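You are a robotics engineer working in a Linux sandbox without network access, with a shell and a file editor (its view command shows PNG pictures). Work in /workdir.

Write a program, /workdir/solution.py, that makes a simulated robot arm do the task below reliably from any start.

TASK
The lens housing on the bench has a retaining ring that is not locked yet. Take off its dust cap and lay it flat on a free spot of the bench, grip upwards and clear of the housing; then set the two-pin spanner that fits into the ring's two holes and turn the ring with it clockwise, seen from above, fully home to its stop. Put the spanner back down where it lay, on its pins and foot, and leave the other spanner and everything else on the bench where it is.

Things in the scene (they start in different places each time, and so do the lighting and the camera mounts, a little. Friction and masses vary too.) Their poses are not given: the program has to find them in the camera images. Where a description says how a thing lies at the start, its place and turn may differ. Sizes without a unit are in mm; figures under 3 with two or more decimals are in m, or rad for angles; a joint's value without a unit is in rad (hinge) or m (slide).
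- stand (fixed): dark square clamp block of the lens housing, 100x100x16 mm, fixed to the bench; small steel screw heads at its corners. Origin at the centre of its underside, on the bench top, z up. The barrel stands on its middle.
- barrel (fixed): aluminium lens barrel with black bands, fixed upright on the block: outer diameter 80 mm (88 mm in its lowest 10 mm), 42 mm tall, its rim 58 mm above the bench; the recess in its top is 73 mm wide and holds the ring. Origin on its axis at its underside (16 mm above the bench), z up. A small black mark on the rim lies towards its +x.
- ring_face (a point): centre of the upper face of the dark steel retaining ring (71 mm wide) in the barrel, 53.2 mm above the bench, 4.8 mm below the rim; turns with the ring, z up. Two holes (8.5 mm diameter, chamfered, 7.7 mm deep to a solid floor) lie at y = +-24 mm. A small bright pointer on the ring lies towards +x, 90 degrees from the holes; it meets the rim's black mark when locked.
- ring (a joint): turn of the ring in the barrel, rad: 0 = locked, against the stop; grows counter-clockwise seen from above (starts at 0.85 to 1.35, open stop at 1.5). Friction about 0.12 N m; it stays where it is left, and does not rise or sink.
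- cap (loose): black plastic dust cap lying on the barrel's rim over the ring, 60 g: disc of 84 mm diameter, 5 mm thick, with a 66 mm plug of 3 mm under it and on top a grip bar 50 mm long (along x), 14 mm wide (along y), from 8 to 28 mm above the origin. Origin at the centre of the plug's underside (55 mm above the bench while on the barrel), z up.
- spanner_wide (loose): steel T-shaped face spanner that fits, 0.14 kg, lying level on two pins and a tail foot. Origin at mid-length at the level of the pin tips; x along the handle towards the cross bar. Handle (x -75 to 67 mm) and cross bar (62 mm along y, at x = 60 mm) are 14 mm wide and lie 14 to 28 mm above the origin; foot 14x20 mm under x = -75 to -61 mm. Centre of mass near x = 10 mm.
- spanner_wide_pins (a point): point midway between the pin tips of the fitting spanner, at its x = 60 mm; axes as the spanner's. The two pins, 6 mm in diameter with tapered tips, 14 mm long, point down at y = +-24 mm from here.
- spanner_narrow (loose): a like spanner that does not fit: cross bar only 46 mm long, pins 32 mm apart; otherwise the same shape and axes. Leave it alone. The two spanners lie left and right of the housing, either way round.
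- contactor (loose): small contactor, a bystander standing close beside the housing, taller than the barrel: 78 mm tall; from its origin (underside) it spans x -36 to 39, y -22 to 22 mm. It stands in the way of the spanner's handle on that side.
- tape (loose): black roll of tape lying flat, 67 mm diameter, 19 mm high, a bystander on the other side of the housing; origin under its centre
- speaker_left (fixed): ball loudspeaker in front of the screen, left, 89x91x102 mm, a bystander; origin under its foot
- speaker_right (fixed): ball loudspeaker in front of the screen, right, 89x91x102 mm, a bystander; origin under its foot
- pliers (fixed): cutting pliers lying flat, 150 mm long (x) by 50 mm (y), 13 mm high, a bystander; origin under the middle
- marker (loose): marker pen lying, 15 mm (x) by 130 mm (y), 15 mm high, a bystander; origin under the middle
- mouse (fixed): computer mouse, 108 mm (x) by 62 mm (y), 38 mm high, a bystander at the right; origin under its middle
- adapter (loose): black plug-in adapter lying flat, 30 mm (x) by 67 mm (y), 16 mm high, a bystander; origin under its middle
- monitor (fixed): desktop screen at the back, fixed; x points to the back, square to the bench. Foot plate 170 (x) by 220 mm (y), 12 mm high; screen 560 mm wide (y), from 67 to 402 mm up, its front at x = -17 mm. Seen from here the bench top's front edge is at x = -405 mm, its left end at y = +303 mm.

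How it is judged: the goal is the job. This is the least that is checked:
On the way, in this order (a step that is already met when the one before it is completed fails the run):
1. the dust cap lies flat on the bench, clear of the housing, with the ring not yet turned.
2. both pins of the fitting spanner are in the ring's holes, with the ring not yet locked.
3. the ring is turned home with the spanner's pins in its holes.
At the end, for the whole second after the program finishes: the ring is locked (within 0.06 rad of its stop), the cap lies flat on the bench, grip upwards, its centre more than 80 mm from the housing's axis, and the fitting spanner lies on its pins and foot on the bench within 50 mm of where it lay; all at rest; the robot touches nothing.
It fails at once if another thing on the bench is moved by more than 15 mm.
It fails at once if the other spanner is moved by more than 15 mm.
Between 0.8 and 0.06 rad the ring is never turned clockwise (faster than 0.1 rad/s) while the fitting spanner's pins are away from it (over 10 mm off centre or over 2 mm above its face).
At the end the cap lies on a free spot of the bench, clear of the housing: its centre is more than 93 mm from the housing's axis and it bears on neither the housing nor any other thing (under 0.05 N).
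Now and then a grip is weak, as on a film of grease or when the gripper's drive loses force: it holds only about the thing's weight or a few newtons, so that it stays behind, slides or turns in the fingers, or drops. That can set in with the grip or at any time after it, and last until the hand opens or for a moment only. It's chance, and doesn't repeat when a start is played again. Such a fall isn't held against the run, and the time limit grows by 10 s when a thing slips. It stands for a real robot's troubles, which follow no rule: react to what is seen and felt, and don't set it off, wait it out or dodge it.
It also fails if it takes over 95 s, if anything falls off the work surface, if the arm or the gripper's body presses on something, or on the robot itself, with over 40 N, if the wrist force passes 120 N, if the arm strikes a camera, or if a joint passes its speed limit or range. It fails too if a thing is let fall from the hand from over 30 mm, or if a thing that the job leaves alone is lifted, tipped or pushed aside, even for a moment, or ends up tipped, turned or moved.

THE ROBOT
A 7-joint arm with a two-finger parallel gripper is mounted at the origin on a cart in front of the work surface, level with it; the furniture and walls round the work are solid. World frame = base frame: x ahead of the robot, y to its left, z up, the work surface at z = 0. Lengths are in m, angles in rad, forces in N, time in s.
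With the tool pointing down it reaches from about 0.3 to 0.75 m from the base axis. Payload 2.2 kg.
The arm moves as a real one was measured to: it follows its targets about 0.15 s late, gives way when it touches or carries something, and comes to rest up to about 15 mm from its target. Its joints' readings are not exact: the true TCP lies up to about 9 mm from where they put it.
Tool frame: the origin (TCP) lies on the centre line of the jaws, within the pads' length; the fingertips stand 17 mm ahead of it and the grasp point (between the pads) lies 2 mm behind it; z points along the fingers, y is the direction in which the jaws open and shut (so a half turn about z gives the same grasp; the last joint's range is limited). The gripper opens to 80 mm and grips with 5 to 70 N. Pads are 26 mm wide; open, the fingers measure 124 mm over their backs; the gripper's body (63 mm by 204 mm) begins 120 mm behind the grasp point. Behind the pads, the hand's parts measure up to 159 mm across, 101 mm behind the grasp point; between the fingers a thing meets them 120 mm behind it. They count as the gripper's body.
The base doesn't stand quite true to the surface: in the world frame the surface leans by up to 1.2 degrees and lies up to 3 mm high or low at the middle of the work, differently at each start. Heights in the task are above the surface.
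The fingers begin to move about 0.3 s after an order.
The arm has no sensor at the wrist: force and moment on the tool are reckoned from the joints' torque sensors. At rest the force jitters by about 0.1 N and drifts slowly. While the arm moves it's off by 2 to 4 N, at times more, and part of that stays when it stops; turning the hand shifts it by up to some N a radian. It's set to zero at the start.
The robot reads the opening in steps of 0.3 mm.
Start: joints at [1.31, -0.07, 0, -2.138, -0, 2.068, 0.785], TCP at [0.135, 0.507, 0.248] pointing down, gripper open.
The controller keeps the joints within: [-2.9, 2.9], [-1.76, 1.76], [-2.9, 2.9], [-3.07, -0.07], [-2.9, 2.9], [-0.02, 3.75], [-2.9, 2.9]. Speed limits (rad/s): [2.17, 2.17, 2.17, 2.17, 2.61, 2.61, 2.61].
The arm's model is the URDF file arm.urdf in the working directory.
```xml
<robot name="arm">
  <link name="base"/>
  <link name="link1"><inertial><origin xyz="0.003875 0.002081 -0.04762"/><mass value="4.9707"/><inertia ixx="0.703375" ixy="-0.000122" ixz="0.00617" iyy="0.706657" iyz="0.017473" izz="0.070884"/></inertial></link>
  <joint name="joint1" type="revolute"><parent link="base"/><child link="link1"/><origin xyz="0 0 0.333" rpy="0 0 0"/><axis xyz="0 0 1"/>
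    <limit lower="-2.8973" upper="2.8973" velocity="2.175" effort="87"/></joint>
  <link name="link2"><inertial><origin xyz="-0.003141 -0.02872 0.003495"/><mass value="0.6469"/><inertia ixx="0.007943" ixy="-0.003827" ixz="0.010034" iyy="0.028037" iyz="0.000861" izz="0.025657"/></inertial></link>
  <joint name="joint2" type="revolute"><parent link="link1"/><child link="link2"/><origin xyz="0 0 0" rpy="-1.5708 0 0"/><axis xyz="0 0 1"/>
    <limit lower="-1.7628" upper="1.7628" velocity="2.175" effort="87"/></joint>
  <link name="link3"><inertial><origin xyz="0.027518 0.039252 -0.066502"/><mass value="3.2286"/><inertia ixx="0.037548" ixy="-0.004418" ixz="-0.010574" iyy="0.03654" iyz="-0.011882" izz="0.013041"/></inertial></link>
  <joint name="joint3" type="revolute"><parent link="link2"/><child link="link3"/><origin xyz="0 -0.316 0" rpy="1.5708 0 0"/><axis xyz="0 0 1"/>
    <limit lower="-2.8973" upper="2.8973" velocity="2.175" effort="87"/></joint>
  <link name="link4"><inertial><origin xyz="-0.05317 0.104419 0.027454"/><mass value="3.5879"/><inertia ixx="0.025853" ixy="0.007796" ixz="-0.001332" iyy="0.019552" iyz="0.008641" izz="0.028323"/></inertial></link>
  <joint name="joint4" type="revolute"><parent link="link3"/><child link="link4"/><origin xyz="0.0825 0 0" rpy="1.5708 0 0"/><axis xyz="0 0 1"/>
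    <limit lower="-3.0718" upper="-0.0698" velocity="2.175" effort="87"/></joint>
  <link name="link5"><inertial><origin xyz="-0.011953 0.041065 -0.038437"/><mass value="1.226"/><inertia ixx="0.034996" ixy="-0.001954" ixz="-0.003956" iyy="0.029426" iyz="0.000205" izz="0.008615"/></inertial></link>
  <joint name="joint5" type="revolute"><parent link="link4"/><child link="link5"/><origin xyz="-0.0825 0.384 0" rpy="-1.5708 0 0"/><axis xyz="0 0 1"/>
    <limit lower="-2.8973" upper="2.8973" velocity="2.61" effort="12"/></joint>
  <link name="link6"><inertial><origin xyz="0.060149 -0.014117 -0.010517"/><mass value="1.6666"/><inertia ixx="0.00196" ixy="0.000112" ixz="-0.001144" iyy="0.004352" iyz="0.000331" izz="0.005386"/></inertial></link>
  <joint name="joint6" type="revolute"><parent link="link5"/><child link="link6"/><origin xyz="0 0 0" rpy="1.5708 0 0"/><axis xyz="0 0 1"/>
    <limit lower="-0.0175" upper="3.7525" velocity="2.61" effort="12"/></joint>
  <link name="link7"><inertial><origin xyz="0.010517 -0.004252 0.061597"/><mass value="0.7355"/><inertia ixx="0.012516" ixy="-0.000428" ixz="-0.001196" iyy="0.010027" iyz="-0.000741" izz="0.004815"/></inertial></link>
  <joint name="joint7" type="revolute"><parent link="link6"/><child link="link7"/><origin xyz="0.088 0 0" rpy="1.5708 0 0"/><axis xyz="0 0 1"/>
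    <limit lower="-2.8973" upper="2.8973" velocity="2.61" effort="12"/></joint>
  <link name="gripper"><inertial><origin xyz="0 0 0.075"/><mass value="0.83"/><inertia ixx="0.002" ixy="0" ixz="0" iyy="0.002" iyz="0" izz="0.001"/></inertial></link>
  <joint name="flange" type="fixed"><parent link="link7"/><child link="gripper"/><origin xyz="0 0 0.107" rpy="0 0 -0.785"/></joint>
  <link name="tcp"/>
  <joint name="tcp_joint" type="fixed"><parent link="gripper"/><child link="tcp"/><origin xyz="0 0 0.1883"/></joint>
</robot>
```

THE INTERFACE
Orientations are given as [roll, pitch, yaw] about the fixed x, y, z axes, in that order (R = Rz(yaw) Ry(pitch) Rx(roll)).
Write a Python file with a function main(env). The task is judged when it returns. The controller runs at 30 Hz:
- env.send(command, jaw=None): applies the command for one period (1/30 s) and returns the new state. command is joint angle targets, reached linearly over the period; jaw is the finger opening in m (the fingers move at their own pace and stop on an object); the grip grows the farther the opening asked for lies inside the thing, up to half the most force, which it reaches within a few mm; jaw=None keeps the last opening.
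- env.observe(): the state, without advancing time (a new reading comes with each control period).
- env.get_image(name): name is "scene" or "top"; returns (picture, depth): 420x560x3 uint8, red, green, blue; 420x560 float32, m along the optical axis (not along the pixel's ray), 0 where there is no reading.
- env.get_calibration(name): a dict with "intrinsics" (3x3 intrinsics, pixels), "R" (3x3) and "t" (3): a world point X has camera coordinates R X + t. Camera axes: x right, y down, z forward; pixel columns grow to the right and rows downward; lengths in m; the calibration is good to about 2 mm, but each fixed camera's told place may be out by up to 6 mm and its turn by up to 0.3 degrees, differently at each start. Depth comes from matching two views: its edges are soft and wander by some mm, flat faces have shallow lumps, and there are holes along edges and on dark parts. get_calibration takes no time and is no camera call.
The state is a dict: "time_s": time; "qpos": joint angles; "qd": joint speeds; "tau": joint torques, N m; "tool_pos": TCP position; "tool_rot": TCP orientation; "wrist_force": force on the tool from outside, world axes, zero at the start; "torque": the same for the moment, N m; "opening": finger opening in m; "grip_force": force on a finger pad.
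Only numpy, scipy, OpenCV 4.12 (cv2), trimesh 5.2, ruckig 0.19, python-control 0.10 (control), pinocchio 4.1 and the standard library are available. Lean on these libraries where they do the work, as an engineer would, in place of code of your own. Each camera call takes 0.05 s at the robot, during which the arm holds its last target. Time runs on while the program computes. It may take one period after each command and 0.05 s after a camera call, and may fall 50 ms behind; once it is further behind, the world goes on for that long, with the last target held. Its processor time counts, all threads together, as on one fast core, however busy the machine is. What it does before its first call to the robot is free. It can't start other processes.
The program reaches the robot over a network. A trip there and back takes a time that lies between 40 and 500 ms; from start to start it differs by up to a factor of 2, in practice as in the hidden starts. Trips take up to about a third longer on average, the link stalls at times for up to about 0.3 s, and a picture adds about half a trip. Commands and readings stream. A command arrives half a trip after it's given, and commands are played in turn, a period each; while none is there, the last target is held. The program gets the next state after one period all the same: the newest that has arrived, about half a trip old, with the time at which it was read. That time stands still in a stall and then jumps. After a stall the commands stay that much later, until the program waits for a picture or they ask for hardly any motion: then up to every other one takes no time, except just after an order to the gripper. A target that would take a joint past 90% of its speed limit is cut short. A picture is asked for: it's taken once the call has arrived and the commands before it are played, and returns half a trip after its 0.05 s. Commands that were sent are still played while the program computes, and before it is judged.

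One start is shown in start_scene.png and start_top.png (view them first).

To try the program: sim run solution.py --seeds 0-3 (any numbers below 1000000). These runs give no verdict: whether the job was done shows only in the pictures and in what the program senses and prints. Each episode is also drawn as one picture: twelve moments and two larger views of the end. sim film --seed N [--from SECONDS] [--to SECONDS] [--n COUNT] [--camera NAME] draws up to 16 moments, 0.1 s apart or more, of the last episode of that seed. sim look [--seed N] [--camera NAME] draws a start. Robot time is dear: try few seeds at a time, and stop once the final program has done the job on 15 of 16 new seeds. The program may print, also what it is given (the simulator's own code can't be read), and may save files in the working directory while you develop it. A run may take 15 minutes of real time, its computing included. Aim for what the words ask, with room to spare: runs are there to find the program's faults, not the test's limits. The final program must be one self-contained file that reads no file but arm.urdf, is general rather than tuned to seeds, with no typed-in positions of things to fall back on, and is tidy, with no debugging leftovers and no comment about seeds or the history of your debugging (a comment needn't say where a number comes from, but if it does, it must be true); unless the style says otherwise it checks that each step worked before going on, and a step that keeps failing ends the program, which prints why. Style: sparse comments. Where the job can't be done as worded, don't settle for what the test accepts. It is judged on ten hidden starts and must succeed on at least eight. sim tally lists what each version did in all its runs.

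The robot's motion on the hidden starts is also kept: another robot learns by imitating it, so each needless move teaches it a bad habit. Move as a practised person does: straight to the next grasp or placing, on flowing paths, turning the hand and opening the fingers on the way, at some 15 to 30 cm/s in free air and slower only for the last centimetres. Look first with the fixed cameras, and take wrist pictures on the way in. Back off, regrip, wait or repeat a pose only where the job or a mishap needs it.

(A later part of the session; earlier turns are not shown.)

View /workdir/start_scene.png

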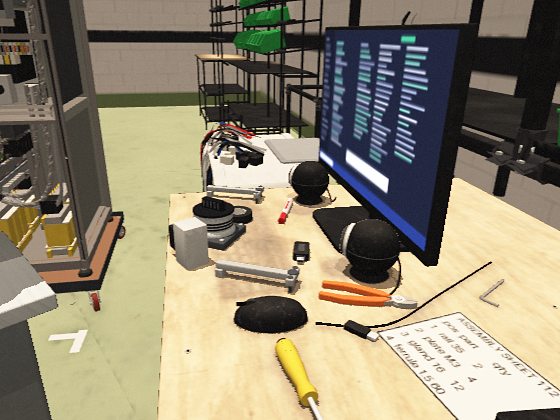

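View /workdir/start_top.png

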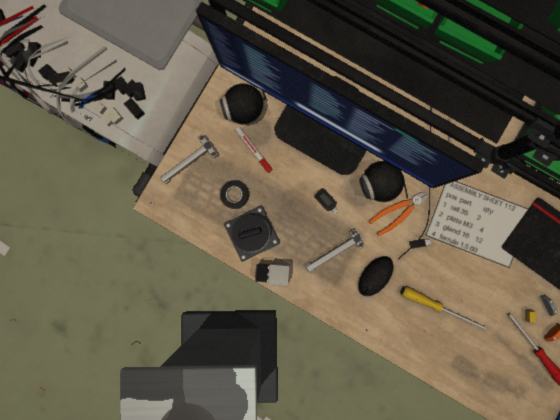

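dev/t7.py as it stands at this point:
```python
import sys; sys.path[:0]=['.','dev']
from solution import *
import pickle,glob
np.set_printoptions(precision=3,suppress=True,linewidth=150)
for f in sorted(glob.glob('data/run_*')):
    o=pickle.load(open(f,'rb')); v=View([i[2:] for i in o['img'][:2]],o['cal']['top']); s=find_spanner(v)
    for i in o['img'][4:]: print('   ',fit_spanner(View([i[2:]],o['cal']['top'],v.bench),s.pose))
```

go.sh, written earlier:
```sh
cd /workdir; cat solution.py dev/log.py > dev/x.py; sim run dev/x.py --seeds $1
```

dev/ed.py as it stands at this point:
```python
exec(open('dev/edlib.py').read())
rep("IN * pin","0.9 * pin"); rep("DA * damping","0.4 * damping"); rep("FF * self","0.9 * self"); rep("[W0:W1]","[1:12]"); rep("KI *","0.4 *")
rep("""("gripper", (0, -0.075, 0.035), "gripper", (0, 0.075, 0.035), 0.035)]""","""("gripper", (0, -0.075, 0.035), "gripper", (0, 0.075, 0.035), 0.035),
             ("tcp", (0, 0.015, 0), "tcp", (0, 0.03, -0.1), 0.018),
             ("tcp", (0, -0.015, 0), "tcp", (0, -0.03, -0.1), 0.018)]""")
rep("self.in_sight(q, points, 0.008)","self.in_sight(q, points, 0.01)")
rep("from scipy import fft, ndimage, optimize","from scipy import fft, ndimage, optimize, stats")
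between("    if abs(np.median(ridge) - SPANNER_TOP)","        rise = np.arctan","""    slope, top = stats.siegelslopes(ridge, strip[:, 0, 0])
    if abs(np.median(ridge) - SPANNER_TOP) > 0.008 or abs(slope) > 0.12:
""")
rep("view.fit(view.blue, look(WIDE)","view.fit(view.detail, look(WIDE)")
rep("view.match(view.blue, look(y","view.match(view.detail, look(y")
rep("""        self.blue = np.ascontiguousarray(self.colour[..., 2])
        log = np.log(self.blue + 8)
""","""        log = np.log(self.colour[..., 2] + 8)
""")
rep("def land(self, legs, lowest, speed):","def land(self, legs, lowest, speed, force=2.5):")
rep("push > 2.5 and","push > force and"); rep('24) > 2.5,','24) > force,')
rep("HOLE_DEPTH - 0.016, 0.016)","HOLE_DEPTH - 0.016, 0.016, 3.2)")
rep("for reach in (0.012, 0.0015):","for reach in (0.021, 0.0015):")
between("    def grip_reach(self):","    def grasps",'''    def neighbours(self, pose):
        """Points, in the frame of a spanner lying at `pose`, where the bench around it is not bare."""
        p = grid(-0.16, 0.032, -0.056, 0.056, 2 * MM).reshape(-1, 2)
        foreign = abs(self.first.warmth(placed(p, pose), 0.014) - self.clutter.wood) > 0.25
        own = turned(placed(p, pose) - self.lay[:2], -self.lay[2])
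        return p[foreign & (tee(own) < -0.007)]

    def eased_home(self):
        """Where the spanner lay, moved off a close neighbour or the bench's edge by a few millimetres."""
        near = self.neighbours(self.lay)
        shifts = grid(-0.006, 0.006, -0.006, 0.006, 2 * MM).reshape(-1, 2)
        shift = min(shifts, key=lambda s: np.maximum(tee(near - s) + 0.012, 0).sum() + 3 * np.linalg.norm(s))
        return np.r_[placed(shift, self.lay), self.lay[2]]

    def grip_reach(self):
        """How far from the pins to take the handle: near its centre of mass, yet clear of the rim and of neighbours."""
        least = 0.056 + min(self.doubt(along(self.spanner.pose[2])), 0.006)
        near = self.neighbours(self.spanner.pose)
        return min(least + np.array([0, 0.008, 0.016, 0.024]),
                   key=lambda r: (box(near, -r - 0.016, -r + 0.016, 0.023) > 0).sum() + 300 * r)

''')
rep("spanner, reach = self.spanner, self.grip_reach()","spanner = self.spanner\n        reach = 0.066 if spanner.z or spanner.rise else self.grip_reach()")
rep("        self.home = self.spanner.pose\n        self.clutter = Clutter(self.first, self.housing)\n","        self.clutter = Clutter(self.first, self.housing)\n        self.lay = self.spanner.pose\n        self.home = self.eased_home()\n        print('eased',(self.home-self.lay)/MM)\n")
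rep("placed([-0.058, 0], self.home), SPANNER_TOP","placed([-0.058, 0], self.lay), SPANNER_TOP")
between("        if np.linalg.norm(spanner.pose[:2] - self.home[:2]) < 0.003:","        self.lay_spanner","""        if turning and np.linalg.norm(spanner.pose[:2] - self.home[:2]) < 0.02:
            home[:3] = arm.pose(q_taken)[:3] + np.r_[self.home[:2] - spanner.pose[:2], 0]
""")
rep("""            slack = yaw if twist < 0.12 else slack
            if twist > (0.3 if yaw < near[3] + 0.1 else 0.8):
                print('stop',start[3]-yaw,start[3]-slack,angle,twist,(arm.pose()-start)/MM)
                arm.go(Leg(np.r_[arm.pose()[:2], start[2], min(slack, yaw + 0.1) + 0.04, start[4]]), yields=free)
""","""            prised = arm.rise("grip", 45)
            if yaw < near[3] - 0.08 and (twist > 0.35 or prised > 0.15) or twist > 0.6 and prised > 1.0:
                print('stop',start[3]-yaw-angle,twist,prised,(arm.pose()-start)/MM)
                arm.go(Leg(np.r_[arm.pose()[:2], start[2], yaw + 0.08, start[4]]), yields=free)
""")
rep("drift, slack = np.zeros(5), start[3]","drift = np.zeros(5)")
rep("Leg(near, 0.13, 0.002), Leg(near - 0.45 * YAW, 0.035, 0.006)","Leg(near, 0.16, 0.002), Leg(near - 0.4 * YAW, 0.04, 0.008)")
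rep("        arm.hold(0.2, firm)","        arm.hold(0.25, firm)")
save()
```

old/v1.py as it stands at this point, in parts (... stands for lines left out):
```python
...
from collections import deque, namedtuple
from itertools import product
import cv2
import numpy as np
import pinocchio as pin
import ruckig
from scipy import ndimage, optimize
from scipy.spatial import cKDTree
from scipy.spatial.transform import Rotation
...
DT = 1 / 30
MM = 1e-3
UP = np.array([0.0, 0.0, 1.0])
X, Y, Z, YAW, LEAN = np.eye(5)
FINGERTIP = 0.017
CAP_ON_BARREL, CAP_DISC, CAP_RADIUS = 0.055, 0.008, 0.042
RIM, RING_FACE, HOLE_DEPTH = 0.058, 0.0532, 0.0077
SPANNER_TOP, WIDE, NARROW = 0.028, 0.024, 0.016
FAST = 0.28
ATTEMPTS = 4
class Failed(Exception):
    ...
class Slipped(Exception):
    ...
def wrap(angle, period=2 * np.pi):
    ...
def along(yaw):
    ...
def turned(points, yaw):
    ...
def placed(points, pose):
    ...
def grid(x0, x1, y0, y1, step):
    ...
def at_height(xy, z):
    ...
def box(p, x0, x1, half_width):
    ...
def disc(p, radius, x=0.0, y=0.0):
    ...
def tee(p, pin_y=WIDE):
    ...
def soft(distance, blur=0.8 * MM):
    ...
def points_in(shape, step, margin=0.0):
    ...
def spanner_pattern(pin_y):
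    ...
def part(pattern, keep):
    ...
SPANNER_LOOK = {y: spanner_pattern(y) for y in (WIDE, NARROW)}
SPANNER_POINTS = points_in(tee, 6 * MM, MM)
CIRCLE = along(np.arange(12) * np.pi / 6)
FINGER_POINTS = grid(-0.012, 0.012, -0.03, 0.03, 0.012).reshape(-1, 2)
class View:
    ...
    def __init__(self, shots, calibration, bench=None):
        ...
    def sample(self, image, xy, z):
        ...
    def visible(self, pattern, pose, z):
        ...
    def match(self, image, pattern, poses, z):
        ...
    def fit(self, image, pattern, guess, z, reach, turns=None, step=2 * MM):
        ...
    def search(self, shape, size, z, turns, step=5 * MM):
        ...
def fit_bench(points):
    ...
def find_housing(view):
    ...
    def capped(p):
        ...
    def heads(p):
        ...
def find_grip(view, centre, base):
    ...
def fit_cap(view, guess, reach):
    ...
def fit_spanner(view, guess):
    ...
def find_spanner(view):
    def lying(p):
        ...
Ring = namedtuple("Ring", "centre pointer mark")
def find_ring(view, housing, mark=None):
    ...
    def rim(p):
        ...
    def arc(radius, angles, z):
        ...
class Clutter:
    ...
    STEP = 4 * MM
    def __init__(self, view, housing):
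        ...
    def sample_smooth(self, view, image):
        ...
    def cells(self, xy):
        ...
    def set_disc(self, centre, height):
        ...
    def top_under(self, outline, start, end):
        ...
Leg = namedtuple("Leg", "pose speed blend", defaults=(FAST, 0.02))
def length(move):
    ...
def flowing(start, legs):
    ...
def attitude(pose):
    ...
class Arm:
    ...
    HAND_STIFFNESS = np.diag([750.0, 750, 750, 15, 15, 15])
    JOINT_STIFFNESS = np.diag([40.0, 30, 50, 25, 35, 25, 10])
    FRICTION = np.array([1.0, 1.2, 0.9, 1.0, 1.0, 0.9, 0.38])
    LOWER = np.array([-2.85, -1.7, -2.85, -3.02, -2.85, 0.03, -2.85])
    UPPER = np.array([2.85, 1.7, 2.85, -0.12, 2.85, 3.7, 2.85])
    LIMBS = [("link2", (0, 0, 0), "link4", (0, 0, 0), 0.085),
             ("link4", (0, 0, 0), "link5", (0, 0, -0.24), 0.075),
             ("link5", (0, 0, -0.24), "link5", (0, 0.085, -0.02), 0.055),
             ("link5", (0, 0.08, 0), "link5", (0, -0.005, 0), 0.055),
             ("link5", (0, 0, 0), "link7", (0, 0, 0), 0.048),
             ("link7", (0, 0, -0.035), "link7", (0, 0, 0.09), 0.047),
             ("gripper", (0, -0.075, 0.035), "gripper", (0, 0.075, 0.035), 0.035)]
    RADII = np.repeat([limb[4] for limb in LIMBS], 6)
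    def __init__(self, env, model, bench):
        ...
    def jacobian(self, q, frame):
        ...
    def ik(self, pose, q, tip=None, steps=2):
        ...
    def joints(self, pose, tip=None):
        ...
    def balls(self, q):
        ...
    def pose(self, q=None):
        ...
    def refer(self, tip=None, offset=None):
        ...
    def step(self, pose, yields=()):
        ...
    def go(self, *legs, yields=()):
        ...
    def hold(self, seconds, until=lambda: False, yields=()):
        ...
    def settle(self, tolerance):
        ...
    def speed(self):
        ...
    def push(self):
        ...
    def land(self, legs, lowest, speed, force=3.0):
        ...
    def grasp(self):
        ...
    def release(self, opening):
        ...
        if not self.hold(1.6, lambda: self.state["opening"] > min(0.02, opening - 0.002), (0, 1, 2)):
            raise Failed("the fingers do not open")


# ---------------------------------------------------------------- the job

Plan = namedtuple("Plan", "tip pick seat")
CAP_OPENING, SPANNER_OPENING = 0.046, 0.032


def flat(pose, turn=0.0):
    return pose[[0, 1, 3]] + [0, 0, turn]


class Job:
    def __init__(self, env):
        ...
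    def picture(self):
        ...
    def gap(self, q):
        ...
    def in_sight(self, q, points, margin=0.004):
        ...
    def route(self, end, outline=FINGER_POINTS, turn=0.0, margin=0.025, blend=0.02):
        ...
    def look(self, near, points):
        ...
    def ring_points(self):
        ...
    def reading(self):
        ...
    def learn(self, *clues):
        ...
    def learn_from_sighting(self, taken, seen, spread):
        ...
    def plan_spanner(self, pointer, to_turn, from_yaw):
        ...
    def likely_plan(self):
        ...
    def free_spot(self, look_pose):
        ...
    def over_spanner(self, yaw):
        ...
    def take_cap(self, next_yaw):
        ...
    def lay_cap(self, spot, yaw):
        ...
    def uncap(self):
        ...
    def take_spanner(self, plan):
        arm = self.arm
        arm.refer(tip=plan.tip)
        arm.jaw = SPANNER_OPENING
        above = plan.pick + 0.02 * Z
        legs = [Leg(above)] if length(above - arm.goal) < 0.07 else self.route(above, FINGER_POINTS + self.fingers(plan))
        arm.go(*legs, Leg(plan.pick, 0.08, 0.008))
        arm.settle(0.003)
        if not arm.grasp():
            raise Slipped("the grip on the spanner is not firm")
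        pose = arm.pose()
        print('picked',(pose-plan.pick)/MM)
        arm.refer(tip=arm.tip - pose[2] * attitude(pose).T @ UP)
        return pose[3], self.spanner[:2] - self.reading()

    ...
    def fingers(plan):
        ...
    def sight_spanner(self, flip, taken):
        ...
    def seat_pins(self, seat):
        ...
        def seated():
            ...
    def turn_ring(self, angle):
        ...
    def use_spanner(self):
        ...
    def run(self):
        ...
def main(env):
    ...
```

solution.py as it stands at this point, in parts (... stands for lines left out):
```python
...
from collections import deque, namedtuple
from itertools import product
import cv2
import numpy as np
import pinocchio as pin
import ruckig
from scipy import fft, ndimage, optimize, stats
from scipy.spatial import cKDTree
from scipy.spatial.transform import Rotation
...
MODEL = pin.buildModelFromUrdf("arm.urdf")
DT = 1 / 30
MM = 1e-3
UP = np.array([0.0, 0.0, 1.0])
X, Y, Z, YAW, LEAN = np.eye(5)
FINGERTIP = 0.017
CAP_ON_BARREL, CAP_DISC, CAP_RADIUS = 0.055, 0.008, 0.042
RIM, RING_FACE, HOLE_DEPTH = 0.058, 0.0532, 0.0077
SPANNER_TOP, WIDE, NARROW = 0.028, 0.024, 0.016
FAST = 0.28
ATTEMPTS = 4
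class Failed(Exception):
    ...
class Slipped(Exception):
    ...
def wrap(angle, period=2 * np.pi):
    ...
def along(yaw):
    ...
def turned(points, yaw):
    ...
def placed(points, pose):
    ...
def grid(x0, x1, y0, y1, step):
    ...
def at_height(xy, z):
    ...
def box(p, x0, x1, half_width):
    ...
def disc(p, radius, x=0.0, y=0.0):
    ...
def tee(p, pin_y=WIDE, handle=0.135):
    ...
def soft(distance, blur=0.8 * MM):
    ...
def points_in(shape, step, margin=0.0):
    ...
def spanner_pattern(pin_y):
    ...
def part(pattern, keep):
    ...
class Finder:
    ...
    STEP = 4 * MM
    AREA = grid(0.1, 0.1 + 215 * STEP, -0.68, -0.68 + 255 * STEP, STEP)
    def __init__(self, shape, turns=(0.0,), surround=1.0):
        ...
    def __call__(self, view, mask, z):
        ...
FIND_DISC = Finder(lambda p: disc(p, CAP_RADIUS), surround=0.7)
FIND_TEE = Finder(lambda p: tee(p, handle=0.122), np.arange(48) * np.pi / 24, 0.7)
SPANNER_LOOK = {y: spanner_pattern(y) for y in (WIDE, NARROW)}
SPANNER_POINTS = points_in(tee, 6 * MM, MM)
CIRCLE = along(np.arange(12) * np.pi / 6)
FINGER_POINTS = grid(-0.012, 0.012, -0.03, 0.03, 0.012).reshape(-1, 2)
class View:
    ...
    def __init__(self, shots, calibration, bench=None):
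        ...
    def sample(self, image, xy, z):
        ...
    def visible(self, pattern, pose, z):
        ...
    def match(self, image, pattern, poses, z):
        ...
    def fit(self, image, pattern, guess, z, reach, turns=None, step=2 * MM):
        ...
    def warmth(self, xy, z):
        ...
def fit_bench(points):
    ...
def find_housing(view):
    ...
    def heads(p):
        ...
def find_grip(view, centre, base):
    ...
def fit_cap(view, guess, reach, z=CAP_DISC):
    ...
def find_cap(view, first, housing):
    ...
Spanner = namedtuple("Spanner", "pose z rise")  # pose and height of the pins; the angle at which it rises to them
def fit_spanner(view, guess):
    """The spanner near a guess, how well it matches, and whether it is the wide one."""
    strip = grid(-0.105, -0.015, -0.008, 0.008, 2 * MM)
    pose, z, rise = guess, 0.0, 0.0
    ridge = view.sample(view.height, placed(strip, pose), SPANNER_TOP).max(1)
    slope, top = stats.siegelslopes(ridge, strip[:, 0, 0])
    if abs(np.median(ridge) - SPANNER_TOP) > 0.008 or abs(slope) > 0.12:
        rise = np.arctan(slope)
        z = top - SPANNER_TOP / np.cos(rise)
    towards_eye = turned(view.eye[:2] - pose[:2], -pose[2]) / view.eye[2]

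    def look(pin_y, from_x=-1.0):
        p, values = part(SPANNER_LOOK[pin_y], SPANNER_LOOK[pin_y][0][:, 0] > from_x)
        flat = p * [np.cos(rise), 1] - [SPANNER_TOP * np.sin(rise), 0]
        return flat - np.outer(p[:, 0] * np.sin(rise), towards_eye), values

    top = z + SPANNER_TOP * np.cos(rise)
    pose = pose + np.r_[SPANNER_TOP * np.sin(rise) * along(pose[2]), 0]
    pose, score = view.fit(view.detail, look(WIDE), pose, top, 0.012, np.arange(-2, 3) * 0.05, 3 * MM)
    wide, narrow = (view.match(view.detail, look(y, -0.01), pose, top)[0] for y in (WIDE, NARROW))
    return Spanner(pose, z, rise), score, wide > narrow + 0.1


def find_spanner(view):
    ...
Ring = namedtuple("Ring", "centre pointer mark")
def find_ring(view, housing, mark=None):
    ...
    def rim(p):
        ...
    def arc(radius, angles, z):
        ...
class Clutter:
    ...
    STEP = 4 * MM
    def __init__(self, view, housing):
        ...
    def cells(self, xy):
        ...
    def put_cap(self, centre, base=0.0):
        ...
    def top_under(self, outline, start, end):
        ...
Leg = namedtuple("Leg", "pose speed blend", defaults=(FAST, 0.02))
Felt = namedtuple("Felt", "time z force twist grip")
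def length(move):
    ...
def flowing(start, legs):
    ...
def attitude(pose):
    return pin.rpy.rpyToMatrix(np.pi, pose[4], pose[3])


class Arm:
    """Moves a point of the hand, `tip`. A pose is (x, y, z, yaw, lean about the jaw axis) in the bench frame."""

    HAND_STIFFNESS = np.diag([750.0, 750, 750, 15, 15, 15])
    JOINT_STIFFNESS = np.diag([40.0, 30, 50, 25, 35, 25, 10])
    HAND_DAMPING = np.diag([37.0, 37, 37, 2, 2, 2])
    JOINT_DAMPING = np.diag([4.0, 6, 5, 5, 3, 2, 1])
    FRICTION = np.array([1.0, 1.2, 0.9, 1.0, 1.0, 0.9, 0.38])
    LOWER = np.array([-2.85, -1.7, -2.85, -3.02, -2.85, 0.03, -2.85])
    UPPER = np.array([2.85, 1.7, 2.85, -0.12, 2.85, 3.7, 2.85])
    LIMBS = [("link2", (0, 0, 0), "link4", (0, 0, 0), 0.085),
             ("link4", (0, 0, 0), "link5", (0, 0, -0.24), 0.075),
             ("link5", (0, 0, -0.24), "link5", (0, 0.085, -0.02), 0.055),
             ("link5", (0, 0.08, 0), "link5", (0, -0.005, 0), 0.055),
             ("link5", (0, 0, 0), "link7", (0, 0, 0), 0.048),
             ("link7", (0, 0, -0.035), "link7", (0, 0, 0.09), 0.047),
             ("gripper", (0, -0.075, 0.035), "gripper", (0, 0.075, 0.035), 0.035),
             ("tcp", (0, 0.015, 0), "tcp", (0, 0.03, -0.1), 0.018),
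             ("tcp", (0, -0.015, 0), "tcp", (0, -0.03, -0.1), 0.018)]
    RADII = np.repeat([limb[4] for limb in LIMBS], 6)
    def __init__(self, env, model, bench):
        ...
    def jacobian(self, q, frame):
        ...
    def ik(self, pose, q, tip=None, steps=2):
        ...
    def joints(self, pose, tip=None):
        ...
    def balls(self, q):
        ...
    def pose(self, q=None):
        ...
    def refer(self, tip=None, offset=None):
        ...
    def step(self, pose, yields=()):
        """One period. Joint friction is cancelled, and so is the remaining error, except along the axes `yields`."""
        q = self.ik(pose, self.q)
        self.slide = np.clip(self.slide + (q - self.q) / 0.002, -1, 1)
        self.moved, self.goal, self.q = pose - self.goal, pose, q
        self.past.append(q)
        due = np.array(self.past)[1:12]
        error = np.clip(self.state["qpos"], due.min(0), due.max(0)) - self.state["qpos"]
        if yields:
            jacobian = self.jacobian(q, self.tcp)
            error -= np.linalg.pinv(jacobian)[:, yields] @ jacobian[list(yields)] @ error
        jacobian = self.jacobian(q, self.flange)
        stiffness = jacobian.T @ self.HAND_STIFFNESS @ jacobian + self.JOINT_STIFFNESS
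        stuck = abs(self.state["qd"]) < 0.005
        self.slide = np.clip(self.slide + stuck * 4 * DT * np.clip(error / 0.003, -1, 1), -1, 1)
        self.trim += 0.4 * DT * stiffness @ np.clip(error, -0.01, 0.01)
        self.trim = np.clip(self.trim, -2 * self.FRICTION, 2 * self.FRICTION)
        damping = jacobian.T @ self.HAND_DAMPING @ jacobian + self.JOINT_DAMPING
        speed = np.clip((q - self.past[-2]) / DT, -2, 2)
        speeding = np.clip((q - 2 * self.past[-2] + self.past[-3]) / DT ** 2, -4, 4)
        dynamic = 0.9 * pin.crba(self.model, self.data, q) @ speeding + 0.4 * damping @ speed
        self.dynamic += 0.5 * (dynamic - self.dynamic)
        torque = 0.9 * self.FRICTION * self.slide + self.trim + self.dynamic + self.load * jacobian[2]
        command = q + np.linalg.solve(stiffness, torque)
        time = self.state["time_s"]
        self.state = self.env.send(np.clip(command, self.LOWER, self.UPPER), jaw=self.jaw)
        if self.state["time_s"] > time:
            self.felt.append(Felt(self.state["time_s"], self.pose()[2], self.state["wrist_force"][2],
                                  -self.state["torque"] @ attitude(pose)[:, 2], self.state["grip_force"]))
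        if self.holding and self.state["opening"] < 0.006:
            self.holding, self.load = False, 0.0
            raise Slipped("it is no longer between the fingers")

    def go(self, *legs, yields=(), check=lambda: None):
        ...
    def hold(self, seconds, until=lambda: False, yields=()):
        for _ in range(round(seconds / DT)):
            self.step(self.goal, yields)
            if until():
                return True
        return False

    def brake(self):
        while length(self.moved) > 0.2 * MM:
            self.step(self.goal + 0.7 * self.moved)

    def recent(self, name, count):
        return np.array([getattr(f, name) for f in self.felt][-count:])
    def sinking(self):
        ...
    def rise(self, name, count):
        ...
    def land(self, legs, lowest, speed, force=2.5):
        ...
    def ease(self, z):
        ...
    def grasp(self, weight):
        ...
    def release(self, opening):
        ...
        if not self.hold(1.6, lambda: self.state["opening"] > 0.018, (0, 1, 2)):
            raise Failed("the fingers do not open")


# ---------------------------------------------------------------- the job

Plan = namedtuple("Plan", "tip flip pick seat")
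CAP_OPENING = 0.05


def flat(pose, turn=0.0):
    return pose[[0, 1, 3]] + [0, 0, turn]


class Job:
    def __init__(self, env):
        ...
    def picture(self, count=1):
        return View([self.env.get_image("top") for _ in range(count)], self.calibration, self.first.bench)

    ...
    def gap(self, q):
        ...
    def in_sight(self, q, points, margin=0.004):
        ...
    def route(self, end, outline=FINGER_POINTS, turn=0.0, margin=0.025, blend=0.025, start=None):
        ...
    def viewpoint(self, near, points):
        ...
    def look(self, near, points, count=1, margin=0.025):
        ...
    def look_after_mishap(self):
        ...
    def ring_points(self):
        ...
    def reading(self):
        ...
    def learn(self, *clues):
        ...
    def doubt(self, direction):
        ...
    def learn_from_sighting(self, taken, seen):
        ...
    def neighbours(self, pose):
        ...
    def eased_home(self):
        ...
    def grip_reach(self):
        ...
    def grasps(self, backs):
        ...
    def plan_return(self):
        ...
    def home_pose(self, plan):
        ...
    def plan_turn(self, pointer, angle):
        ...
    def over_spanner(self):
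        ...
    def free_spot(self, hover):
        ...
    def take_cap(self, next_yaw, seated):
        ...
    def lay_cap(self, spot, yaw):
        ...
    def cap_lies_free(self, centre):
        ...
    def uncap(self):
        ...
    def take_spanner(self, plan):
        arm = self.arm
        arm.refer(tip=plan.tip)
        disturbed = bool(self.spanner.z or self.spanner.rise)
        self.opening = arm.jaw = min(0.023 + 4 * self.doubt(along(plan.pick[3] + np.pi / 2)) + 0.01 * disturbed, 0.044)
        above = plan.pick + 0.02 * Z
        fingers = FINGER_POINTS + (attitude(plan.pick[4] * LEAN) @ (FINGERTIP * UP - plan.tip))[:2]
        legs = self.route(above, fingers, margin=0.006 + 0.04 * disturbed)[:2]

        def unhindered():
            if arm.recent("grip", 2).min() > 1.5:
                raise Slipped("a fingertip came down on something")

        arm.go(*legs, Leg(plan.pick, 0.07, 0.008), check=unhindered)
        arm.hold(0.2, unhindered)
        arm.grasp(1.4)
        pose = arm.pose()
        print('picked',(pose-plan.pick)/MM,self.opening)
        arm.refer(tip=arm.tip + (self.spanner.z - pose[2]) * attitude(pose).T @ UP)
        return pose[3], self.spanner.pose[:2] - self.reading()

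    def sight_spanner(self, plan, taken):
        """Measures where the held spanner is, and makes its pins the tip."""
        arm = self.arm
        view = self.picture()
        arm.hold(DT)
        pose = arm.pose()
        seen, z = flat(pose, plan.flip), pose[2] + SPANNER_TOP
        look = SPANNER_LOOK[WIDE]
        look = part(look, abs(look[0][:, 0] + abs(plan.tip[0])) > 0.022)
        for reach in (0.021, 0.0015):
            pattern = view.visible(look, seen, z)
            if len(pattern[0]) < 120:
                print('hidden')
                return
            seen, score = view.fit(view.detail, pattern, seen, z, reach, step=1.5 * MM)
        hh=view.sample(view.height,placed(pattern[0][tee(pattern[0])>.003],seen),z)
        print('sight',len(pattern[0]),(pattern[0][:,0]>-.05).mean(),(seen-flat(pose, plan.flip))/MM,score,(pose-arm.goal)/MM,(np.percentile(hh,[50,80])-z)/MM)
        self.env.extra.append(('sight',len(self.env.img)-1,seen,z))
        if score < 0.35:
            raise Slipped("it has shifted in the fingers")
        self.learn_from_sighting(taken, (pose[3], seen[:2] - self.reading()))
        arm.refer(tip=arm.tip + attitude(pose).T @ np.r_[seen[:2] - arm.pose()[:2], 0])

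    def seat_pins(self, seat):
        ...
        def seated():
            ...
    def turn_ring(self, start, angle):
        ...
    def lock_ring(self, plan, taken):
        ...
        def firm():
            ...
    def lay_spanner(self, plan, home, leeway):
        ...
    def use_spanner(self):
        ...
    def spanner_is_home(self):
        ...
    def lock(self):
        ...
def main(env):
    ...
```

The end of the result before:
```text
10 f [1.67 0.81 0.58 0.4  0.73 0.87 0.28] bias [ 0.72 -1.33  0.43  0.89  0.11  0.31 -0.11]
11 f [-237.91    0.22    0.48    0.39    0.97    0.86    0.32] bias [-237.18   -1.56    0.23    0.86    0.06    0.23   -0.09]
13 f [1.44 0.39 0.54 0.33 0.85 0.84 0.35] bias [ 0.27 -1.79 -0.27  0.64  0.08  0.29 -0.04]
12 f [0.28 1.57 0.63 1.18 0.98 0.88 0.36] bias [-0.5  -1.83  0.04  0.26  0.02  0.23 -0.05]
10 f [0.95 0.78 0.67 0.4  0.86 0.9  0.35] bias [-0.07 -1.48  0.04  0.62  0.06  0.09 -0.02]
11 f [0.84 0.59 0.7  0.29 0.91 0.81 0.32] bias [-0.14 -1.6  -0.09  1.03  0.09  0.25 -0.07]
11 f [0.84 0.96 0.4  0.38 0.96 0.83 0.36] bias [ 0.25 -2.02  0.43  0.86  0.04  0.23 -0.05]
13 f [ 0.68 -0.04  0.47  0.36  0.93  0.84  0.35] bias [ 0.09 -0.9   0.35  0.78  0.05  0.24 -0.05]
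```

```bash
cd /workdir; cat > dev/t7.py <<'E'
import sys; sys.path[:0]=['.','dev']
from solution import *
import pickle,glob
np.set_printoptions(precision=0,suppress=True,linewidth=200)
for f in sorted(glob.glob('old/run_217[12]*')+glob.glob('data/run*')):
    o=pickle.load(open(f,'rb')); v=View([i[2:] for i in o['img'][:2]],o['cal']['top']); s=find_spanner(v)
    for w in [v,View([o['img'][4][2:]],o['cal']['top'],v.bench)]:
        strip = grid(-0.125, -0.005, -0.008, 0.008, 2 * MM)
        print(w.sample(w.height, placed(strip, s.pose), SPANNER_TOP).max(1)[::2]*1e3)
E
python dev/t7.py | grep -v cand
```

```text
[28. 29. 28. 30. 28. 28. 27. 27. 28. 27. 26. 26. 23. 22. 23. 23. 25. 22. 24. 26. 27. 27. 28. 29. 29. 29. 30. 30. 30. 31. 31.]
[28. 29. 30. 27. 27. 30. 31. 28. 28. 29. 28. 28. 29. 25. 23. 24. 23. 23. 26. 27. 28. 28. 27. 25. 25. 28. 26. 27. 29. 30. 31.]
[23. 26. 27. 26. 27. 26. 25. 25. 25. 24. 24. 23. 21. 22. 23. 24. 25. 25. 27. 27. 26. 25. 27. 27. 26. 26. 26. 26. 27. 28. 30.]
[25. 26. 26. 27. 25. 24. 28. 26. 26. 22. 23. 22. 21. 24. 24. 24. 24. 25. 27. 27. 27. 26. 25. 25. 25. 26. 25. 25. 25. 26. 26.]
[28. 27. 25. 24. 24. 24. 23. 24. 23. 23. 23. 23. 24. 23. 24. 23. 22. 25. 25. 24. 25. 26. 27. 27. 26. 27. 27. 25. 26. 31. 30.]
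[27. 26. 28. 27. 26. 26. 25. 27. 26. 26. 26. 25. 25. 24. 25. 25. 22. 22. 25. 26. 27. 26. 29. 27. 27. 30. 29. 27. 27. 28. 29.]
[23. 25. 23. 22. 22. 21. 21. 22. 25. 24. 25. 24. 23. 24. 24. 26. 26. 23. 21. 24. 23. 25. 25. 25. 26. 26. 26. 27. 28. 28. 29.]
[26. 24. 23. 23. 24. 22. 24. 24. 26. 25. 25. 25. 25. 25. 27. 29. 25. 23. 23. 24. 22. 23. 24. 26. 25. 25. 25. 25. 27. 29. 30.]
[25. 27. 28. 23. 24. 25. 24. 22. 22. 22. 23. 24. 25. 24. 24. 26. 26. 26. 24. 26. 25. 24. 23. 24. 23. 24. 25. 25. 25. 25. 28.]
[29. 30. 30. 31. 30. 27. 26. 25. 23. 25. 25. 25. 26. 27. 25. 26. 27. 26. 24. 23. 27. 26. 25. 25. 27. 26. 26. 26. 25. 26. 27.]
[24. 28. 28. 28. 27. 27. 27. 25. 25. 25. 26. 26. 25. 26. 25. 24. 24. 25. 25. 25. 25. 26. 25. 25. 26. 26. 25. 24. 25. 27. 28.]
[28. 29. 28. 28. 28. 26. 26. 27. 28. 28. 27. 26. 26. 25. 24. 24. 23. 26. 26. 27. 26. 26. 27. 24. 24. 25. 26. 25. 27. 27. 27.]
[24. 24. 24. 24. 23. 22. 22. 24. 24. 25. 23. 24. 25. 24. 23. 24. 25. 25. 25. 24. 24. 23. 23. 23. 23. 25. 25. 25. 25. 25. 26.]
[ 24. 235. 416. 418. 383. 387. 246.  30.  29.  27.  24.  23.  24.  25.  25.  23.  32.  35.  38.  24.  24.  25.  24.  22.  19.  23.  23.  23.  24.  27.  27.]
[28. 28. 26. 26. 27. 29. 29. 28. 27. 25. 24. 24. 23. 23. 21. 23. 23. 23. 23. 23. 24. 26. 25. 25. 24. 24. 23. 24. 24. 24. 24.]
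[26. 29. 29. 27. 28. 28. 33. 36. 34. 33. 36. 32. 34. 41. 26. 26. 25. 24. 23. 27. 25. 22. 25. 26. 25. 24. 23. 23. 22. 23. 25.]
```

```bash
cd /workdir; cat > dev/ed.py <<'E'
exec(open('dev/edlib.py').read())
between("    strip = grid(-0.105","        rise = np.arctan","""    strip = grid(-0.112, -0.01, -0.008, 0.008, 2 * MM)
    pose, z, rise = guess, 0.0, 0.0
    ridge = view.sample(view.height, placed(strip, pose), SPANNER_TOP).max(1)
    clear = view.sample(cv2.dilate(view.covered, np.ones((13, 13))), placed(strip, pose), SPANNER_TOP).max(1) < 0.5
    if clear.sum() > 20 and np.percentile(ridge[clear], 80) > SPANNER_TOP + 0.007:
        slope, top = stats.siegelslopes(ridge[clear], strip[clear, 0, 0])
""")
rep("0.4 * DT * stiffness","0.6 * DT * stiffness"); rep("FRICTION = np.array([1.0,","FRICTION = np.array([1.1,")
rep("""    def brake(self):""","""    def resume(self):
        \"\"\"Catches up after a pause in the commands.\"\"\"
        self.past.extend([self.q] * 12)
        self.step(self.goal)

    def brake(self):""")
rep("""        return View([self.env.get_image("top") for _ in range(count)], self.calibration, self.first.bench)
""","""        shots = [self.env.get_image("top") for _ in range(count)]
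        self.arm.resume()
        return View(shots, self.calibration, self.first.bench)
""")
between("        arm.hold(DT)\n","        hh=view","""        pose = arm.pose()
        guess, z = flat(pose, plan.flip), pose[2] + SPANNER_TOP
        x = SPANNER_LOOK[WIDE][0][:, 0]
        ends = part(SPANNER_LOOK[WIDE], (x > -0.03) | (x < -0.112))
        shifts = grid(-0.03, 0.03, -0.015, 0.015, 1.5 * MM).reshape(-1, 2)
        poses = at_height(placed(shifts, guess), guess[2])
        scores = view.match(view.detail * (view.covered < 0.5), part(ends, slice(None, None, 2)), poses, z)
        seen = poses[np.argmax(scores - (np.hypot(*(shifts * [1, 2]).T) / 0.13) ** 2)]
        pattern = view.visible(ends, seen, z)
        if len(pattern[0]) < 100:
            print('hidden')
            return
        seen, score = view.fit(view.detail, pattern, seen, z, MM, step=MM)
""")
rep("score < 0.35:\n            raise Slipped(\"it has","score < 0.4:\n            raise Slipped(\"it has")
between("        self.opening = arm.jaw","        above = plan.pick","""        beside = self.neighbours(self.spanner.pose)
        beside = abs(beside[abs(beside[:, 0] + abs(plan.tip[0])) < 0.02, 1]).min(initial=0.028)
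        needed = 0.023 + 4 * self.doubt(along(plan.pick[3] + np.pi / 2)) + 0.01 * disturbed
        arm.jaw = min(max(needed, 2 * beside - 0.018), 0.044)
""")
rep("(pose-plan.pick)/MM,self.opening)","(pose-plan.pick)/MM,plan.tip[0])")
s=s.replace("self.opening","SPANNER_OPENING"); rep("CAP_OPENING = 0.05","CAP_OPENING, SPANNER_OPENING = 0.05, 0.026")
save()
E
python dev/ed.py;  mv data/run_* old/; sh dev/go.sh 11-16 | grep -v "^    \(cand\|free\|the cap\|plan\)"
```

```text
seed 11: ran (31.52 s, 1.49 s of it while the program computed)
  peaks (forces smoothed over 0.04 s; joint_speed as a share of its limit): {'wrist_N': 17.23, 'joint_speed': 0.83}
  printed:
    eased [0. 0. 0.]
    cap down at 0.9 mm
    cap [-4.04  1.47] 0.9321423768997192
    offset [-4.47 -1.45 -1.52]
    ring Ring(centre=array([ 0.46, -0.16]), pointer=np.float64(0.464), mark=np.float64(-0.6660000000000004)) 1.1300000000000003
    picked [ 2.    0.31  2.44  1.77 -1.26] 0.05893559496794987
    sight 1095 1.0 [2.18 8.47 0.  ] 0.8212897777557373 [ 1.69  3.02  1.44  5.86 -2.36] [0.07 3.08]
    contact [ 1.91 -0.05 -5.31  1.48 -4.24]
    stop 0.1391657456934423 0.31342783100042404 0.17672985792160034 [   -1.38     2.31     1.9  -1269.17     0.62]
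    down [ 0.71 -2.23 -0.06 -0.07 -1.91]
    home [ 0.71 -3.33 -3.42] (0.0, 0.0) 0.8336657285690308
    left 0.020407346410207694
    the ring is locked and the spanner is back
    data/run_217743118.pkl
seed 12: ran (30.47 s, 1.99 s of it while the program computed)
  peaks (forces smoothed over 0.04 s; joint_speed as a share of its limit): {'wrist_N': 14.74, 'joint_speed': 0.49}
  printed:
    eased [0. 0. 0.]
    cap down at -0.5 mm
    cap [-0.6   8.95] 0.9669734239578247
    offset [ 1.57  6.83 -7.16]
    ring Ring(centre=array([ 0.48, -0.15]), pointer=np.float64(0.04), mark=np.float64(-1.2800000000000005)) 1.3200000000000005
    picked [ 2.18  0.56 -0.01  2.86  0.01] 0.05645289561921526
    sight 1095 1.0 [0.03 1.67 0.  ] 0.8217461109161377 [-1.08 -0.18 -1.27 -3.82  1.16] [-2.4  -0.81]
    contact [  0.01  -0.71 -10.61  -1.48  -2.75]
    stop 0.08089730692819241 0.08756157811938625 0.2203121781349182 [    1.21     2.59     1.16 -1400.9     -0.48]
    down [ 0.86  1.7  -0.18  1.9   2.  ]
    home [ 2.83  0.16 -3.02] (0.0, 0.0) 0.9169644117355347
    left 0.002407346410207012
    the ring is locked and the spanner is back
    data/run_217740141.pkl
seed 13: stopped at 95.01 s: out of time (95.01 s, 2.35 s of it while the program computed)
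  peaks (forces smoothed over 0.04 s; joint_speed as a share of its limit): {'wrist_N': 17.67, 'joint_speed': 0.54}
  printed:
    eased [0. 0. 0.]
    cap down at -0.8 mm
    cap [6.12 1.52] 0.965178906917572
    offset [2.41 6.94 3.43]
    ring Ring(centre=array([ 0.45, -0.15]), pointer=np.float64(6.117592653589793), mark=np.float64(5.167592653589793)) 0.9500000000000002
    picked [-0.31  0.6   0.13  0.22  0.77] -0.06184119979639079
    sight 315 0.0 [-19.47   2.15   0.  ] 0.8097743391990662 [-1.43  1.39  1.16  3.34  1.14] [-10.05  -8.7 ]
    spanner: the pins met nothing
    down [ 0.48  1.77 -0.65 10.32 -3.48]
    home [-0.52  0.71  7.52] (0.0, 0.0) 0.8747852444648743
    left 0.9500000000000002
    picked [-0.57  2.34 -0.78  0.23 -1.14] -0.058335629597373255
    sight 315 0.0 [-9.01 -1.86  0.  ] 0.812476396560669 [-0.96  2.93 -1.38  5.09  7.01] [-9.87 -8.35]
    spanner: the pins met nothing
    down [-0.02  0.11 -0.4   1.27 -1.89]
    home [1.94 1.4  2.98] (0.0, 0.0) 0.788201630115509
    left 0.9500000000000002
    picked [-1.15  0.58 -1.48 -0.47 -0.86] -0.058088624035806204
    sight 315 0.0 [-7.14 -1.47  0.  ] 0.8205615282058716 [-0.68  1.82 -0.82  5.4   4.26] [-8.81 -7.66]
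    contact [ 0.02  1.13 -1.27  1.    3.2 ]
    found 3.466666666666667 [ 5.36  1.01 -5.09  5.8  -0.79]
    spanner: the ring's stop was not felt
    down [0.01 0.05 0.06 1.83 2.33]
    home [3.17 1.95 1.79] (0.0, 0.0) 0.8353213667869568
    left 0.9500000000000002
    picked [-0.52  0.24 -0.7  -0.86  0.2 ] -0.057976670174787276
    sight 315 0.0 [-4.74 -1.22  0.  ] 0.8229681253433228 [-1.06  2.11 -1.42  6.01  6.56] [-11.89  -9.36]
    spanner: the pins met nothing
    down [-0.79 -0.73 -0.55  0.45 -2.32]
    home [2.33 1.58 3.21] (0.0, 0.0) 0.8087586760520935
    left 0.9420000000000002
    picked [-1.09  0.34 -1.37 -0.39 -0.27] -0.05790935780649175
    sight 315 0.0 [-6.79 -0.57  0.  ] 0.8165296316146851 [-1.98  0.31 -1.97  2.82  6.76] [-12.22  -9.79]
    contact [-0.96  0.79 -0.71  1.16  5.43]
seed 14: ran (29.81 s, 1.74 s of it while the program computed)
  peaks (forces smoothed over 0.04 s; joint_speed as a share of its limit): {'wrist_N': 11.46, 'joint_speed': 0.49}
  printed:
    eased [0. 0. 0.]
    cap down at 0.2 mm
    cap [4.56 0.5 ] 0.9735990762710571
    offset [ 5.19  2.32 -1.41]
    ring Ring(centre=array([ 0.45, -0.18]), pointer=np.float64(5.549592653589793), mark=np.float64(4.3895926535897924)) 1.1600000000000001
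    picked [ 1.18  0.44 -0.63 -0.05  1.08] -0.062
    sight 1095 1.0 [ 0.57 -1.65  0.  ] 0.8897296786308289 [ 0.36  3.51 -4.4   6.07 -6.04] [-2.72 -0.11]
    contact [  0.81   1.43 -12.06   2.53   2.35]
    stop 0.09477303397055303 0.20658174212076894 0.21161779761314392 [   13.89     3.74     1.49 -1254.77    -0.31]
    down [-1.27 -0.56 -0.15 -2.13  0.24]
    home [-0.43 -2.1   4.88] (0.0, 0.0) 0.9231953024864197
    left 8.881784197001252e-16
    the ring is locked and the spanner is back
    data/run_217740616.pkl
seed 15: ran (32.77 s, 2.11 s of it while the program computed)
  peaks (forces smoothed over 0.04 s; joint_speed as a share of its limit): {'wrist_N': 19.81, 'joint_speed': 0.53}
  printed:
    eased [0. 0. 0.]
    cap down at -1.4 mm
    cap [ 0.58 -3.3 ] 0.9836141467094421
    offset [ 1.73 -0.08  0.1 ]
    ring Ring(centre=array([ 0.54, -0.23]), pointer=np.float64(0.32), mark=np.float64(-0.9700000000000004)) 1.2900000000000005
    picked [ 0.99 -0.84  1.91  2.76 -5.1 ] 0.06029259041418201
    sight 1095 1.0 [ 4.7  10.92  0.  ] 0.8345404863357544 [-1.3  -1.52 -0.49 -3.25  1.09] [-4.44 -0.92]
    contact [ -0.18  -0.73 -10.87  -1.12  -3.55]
    stop 0.08404118064543642 0.3168309058462706 0.28520599007606506 [   -0.55     0.13     1.67 -1374.04     0.84]
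    down [-1.2   1.22 -0.42  0.92 -1.82]
    home [ 3.12 -1.58 -1.83] (0.0, 0.0) 0.8858969211578369
    left 0.012407346410207687
    the ring is locked and the spanner is back
    data/run_217797605.pkl
seed 16: ran (31.28 s, 1.75 s of it while the program computed)
  peaks (forces smoothed over 0.04 s; joint_speed as a share of its limit): {'wrist_N': 14.99, 'joint_speed': 0.44}
  printed:
    eased [0. 0. 0.]
    cap down at 0.1 mm
    cap [-5.92 -0.88] 0.9682438373565674
    offset [-3.39 -4.24 -1.57]
    ring Ring(centre=array([ 0.49, -0.26]), pointer=np.float64(0.704), mark=np.float64(-0.3160000000000003)) 1.0200000000000002
    picked [ 0.76  1.19 -0.51  2.46 -0.74] -0.05495302924362817
    sight 1095 1.0 [-4.34  3.55  0.  ] 0.8333740830421448 [-0.43 -0.68 -0.87 -7.59  0.93] [-4.9  -2.62]
    contact [ -0.73   0.71 -10.22   0.38   0.39]
    stop 0.08101351215690134 0.10764704961690907 0.15176743268966675 [    0.93    -1.45     0.72 -1101.01     0.67]
    down [-0.72 -1.21  0.02 -3.65 -1.11]
    home [ 0.95 -1.46 -7.77] (0.0, 0.0) 0.9160088896751404
    left 0.006407346410206571
    the ring is locked and the spanner is back
    data/run_217797994.pkl
seed 11 drawn, picture: /workdir/pics/film_26_11.png
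seed 12 drawn, picture: /workdir/pics/film_26_12.png
seed 13 drawn, picture: /workdir/pics/film_26_13.png
seed 14 drawn, picture: /workdir/pics/film_26_14.png
seed 15 drawn, picture: /workdir/pics/film_26_15.png
seed 16 drawn, picture: /workdir/pics/film_26_16.png
6 run
```

```bash
cd /workdir; ls -la data/run_*; sim film --seed 13 --from 17 --to 24 --n 4 --camera top;  sim film --seed 13 --from 17 --to 24 --n 4 --camera scene
```

View /workdir/pics/film_26_13.png

```text
-rw-r--r-- 1 agent agent 8824078 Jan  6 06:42 data/run_217740141.pkl
-rw-r--r-- 1 agent agent 8810224 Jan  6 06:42 data/run_217740616.pkl
-rw-r--r-- 1 agent agent 8850953 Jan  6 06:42 data/run_217743118.pkl
-rw-r--r-- 1 agent agent 8868652 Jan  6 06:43 data/run_217797605.pkl
-rw-r--r-- 1 agent agent 8838649 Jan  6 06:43 data/run_217797994.pkl
picture: /workdir/pics/part_0_13.png
picture: /workdir/pics/part_1_13.png
```

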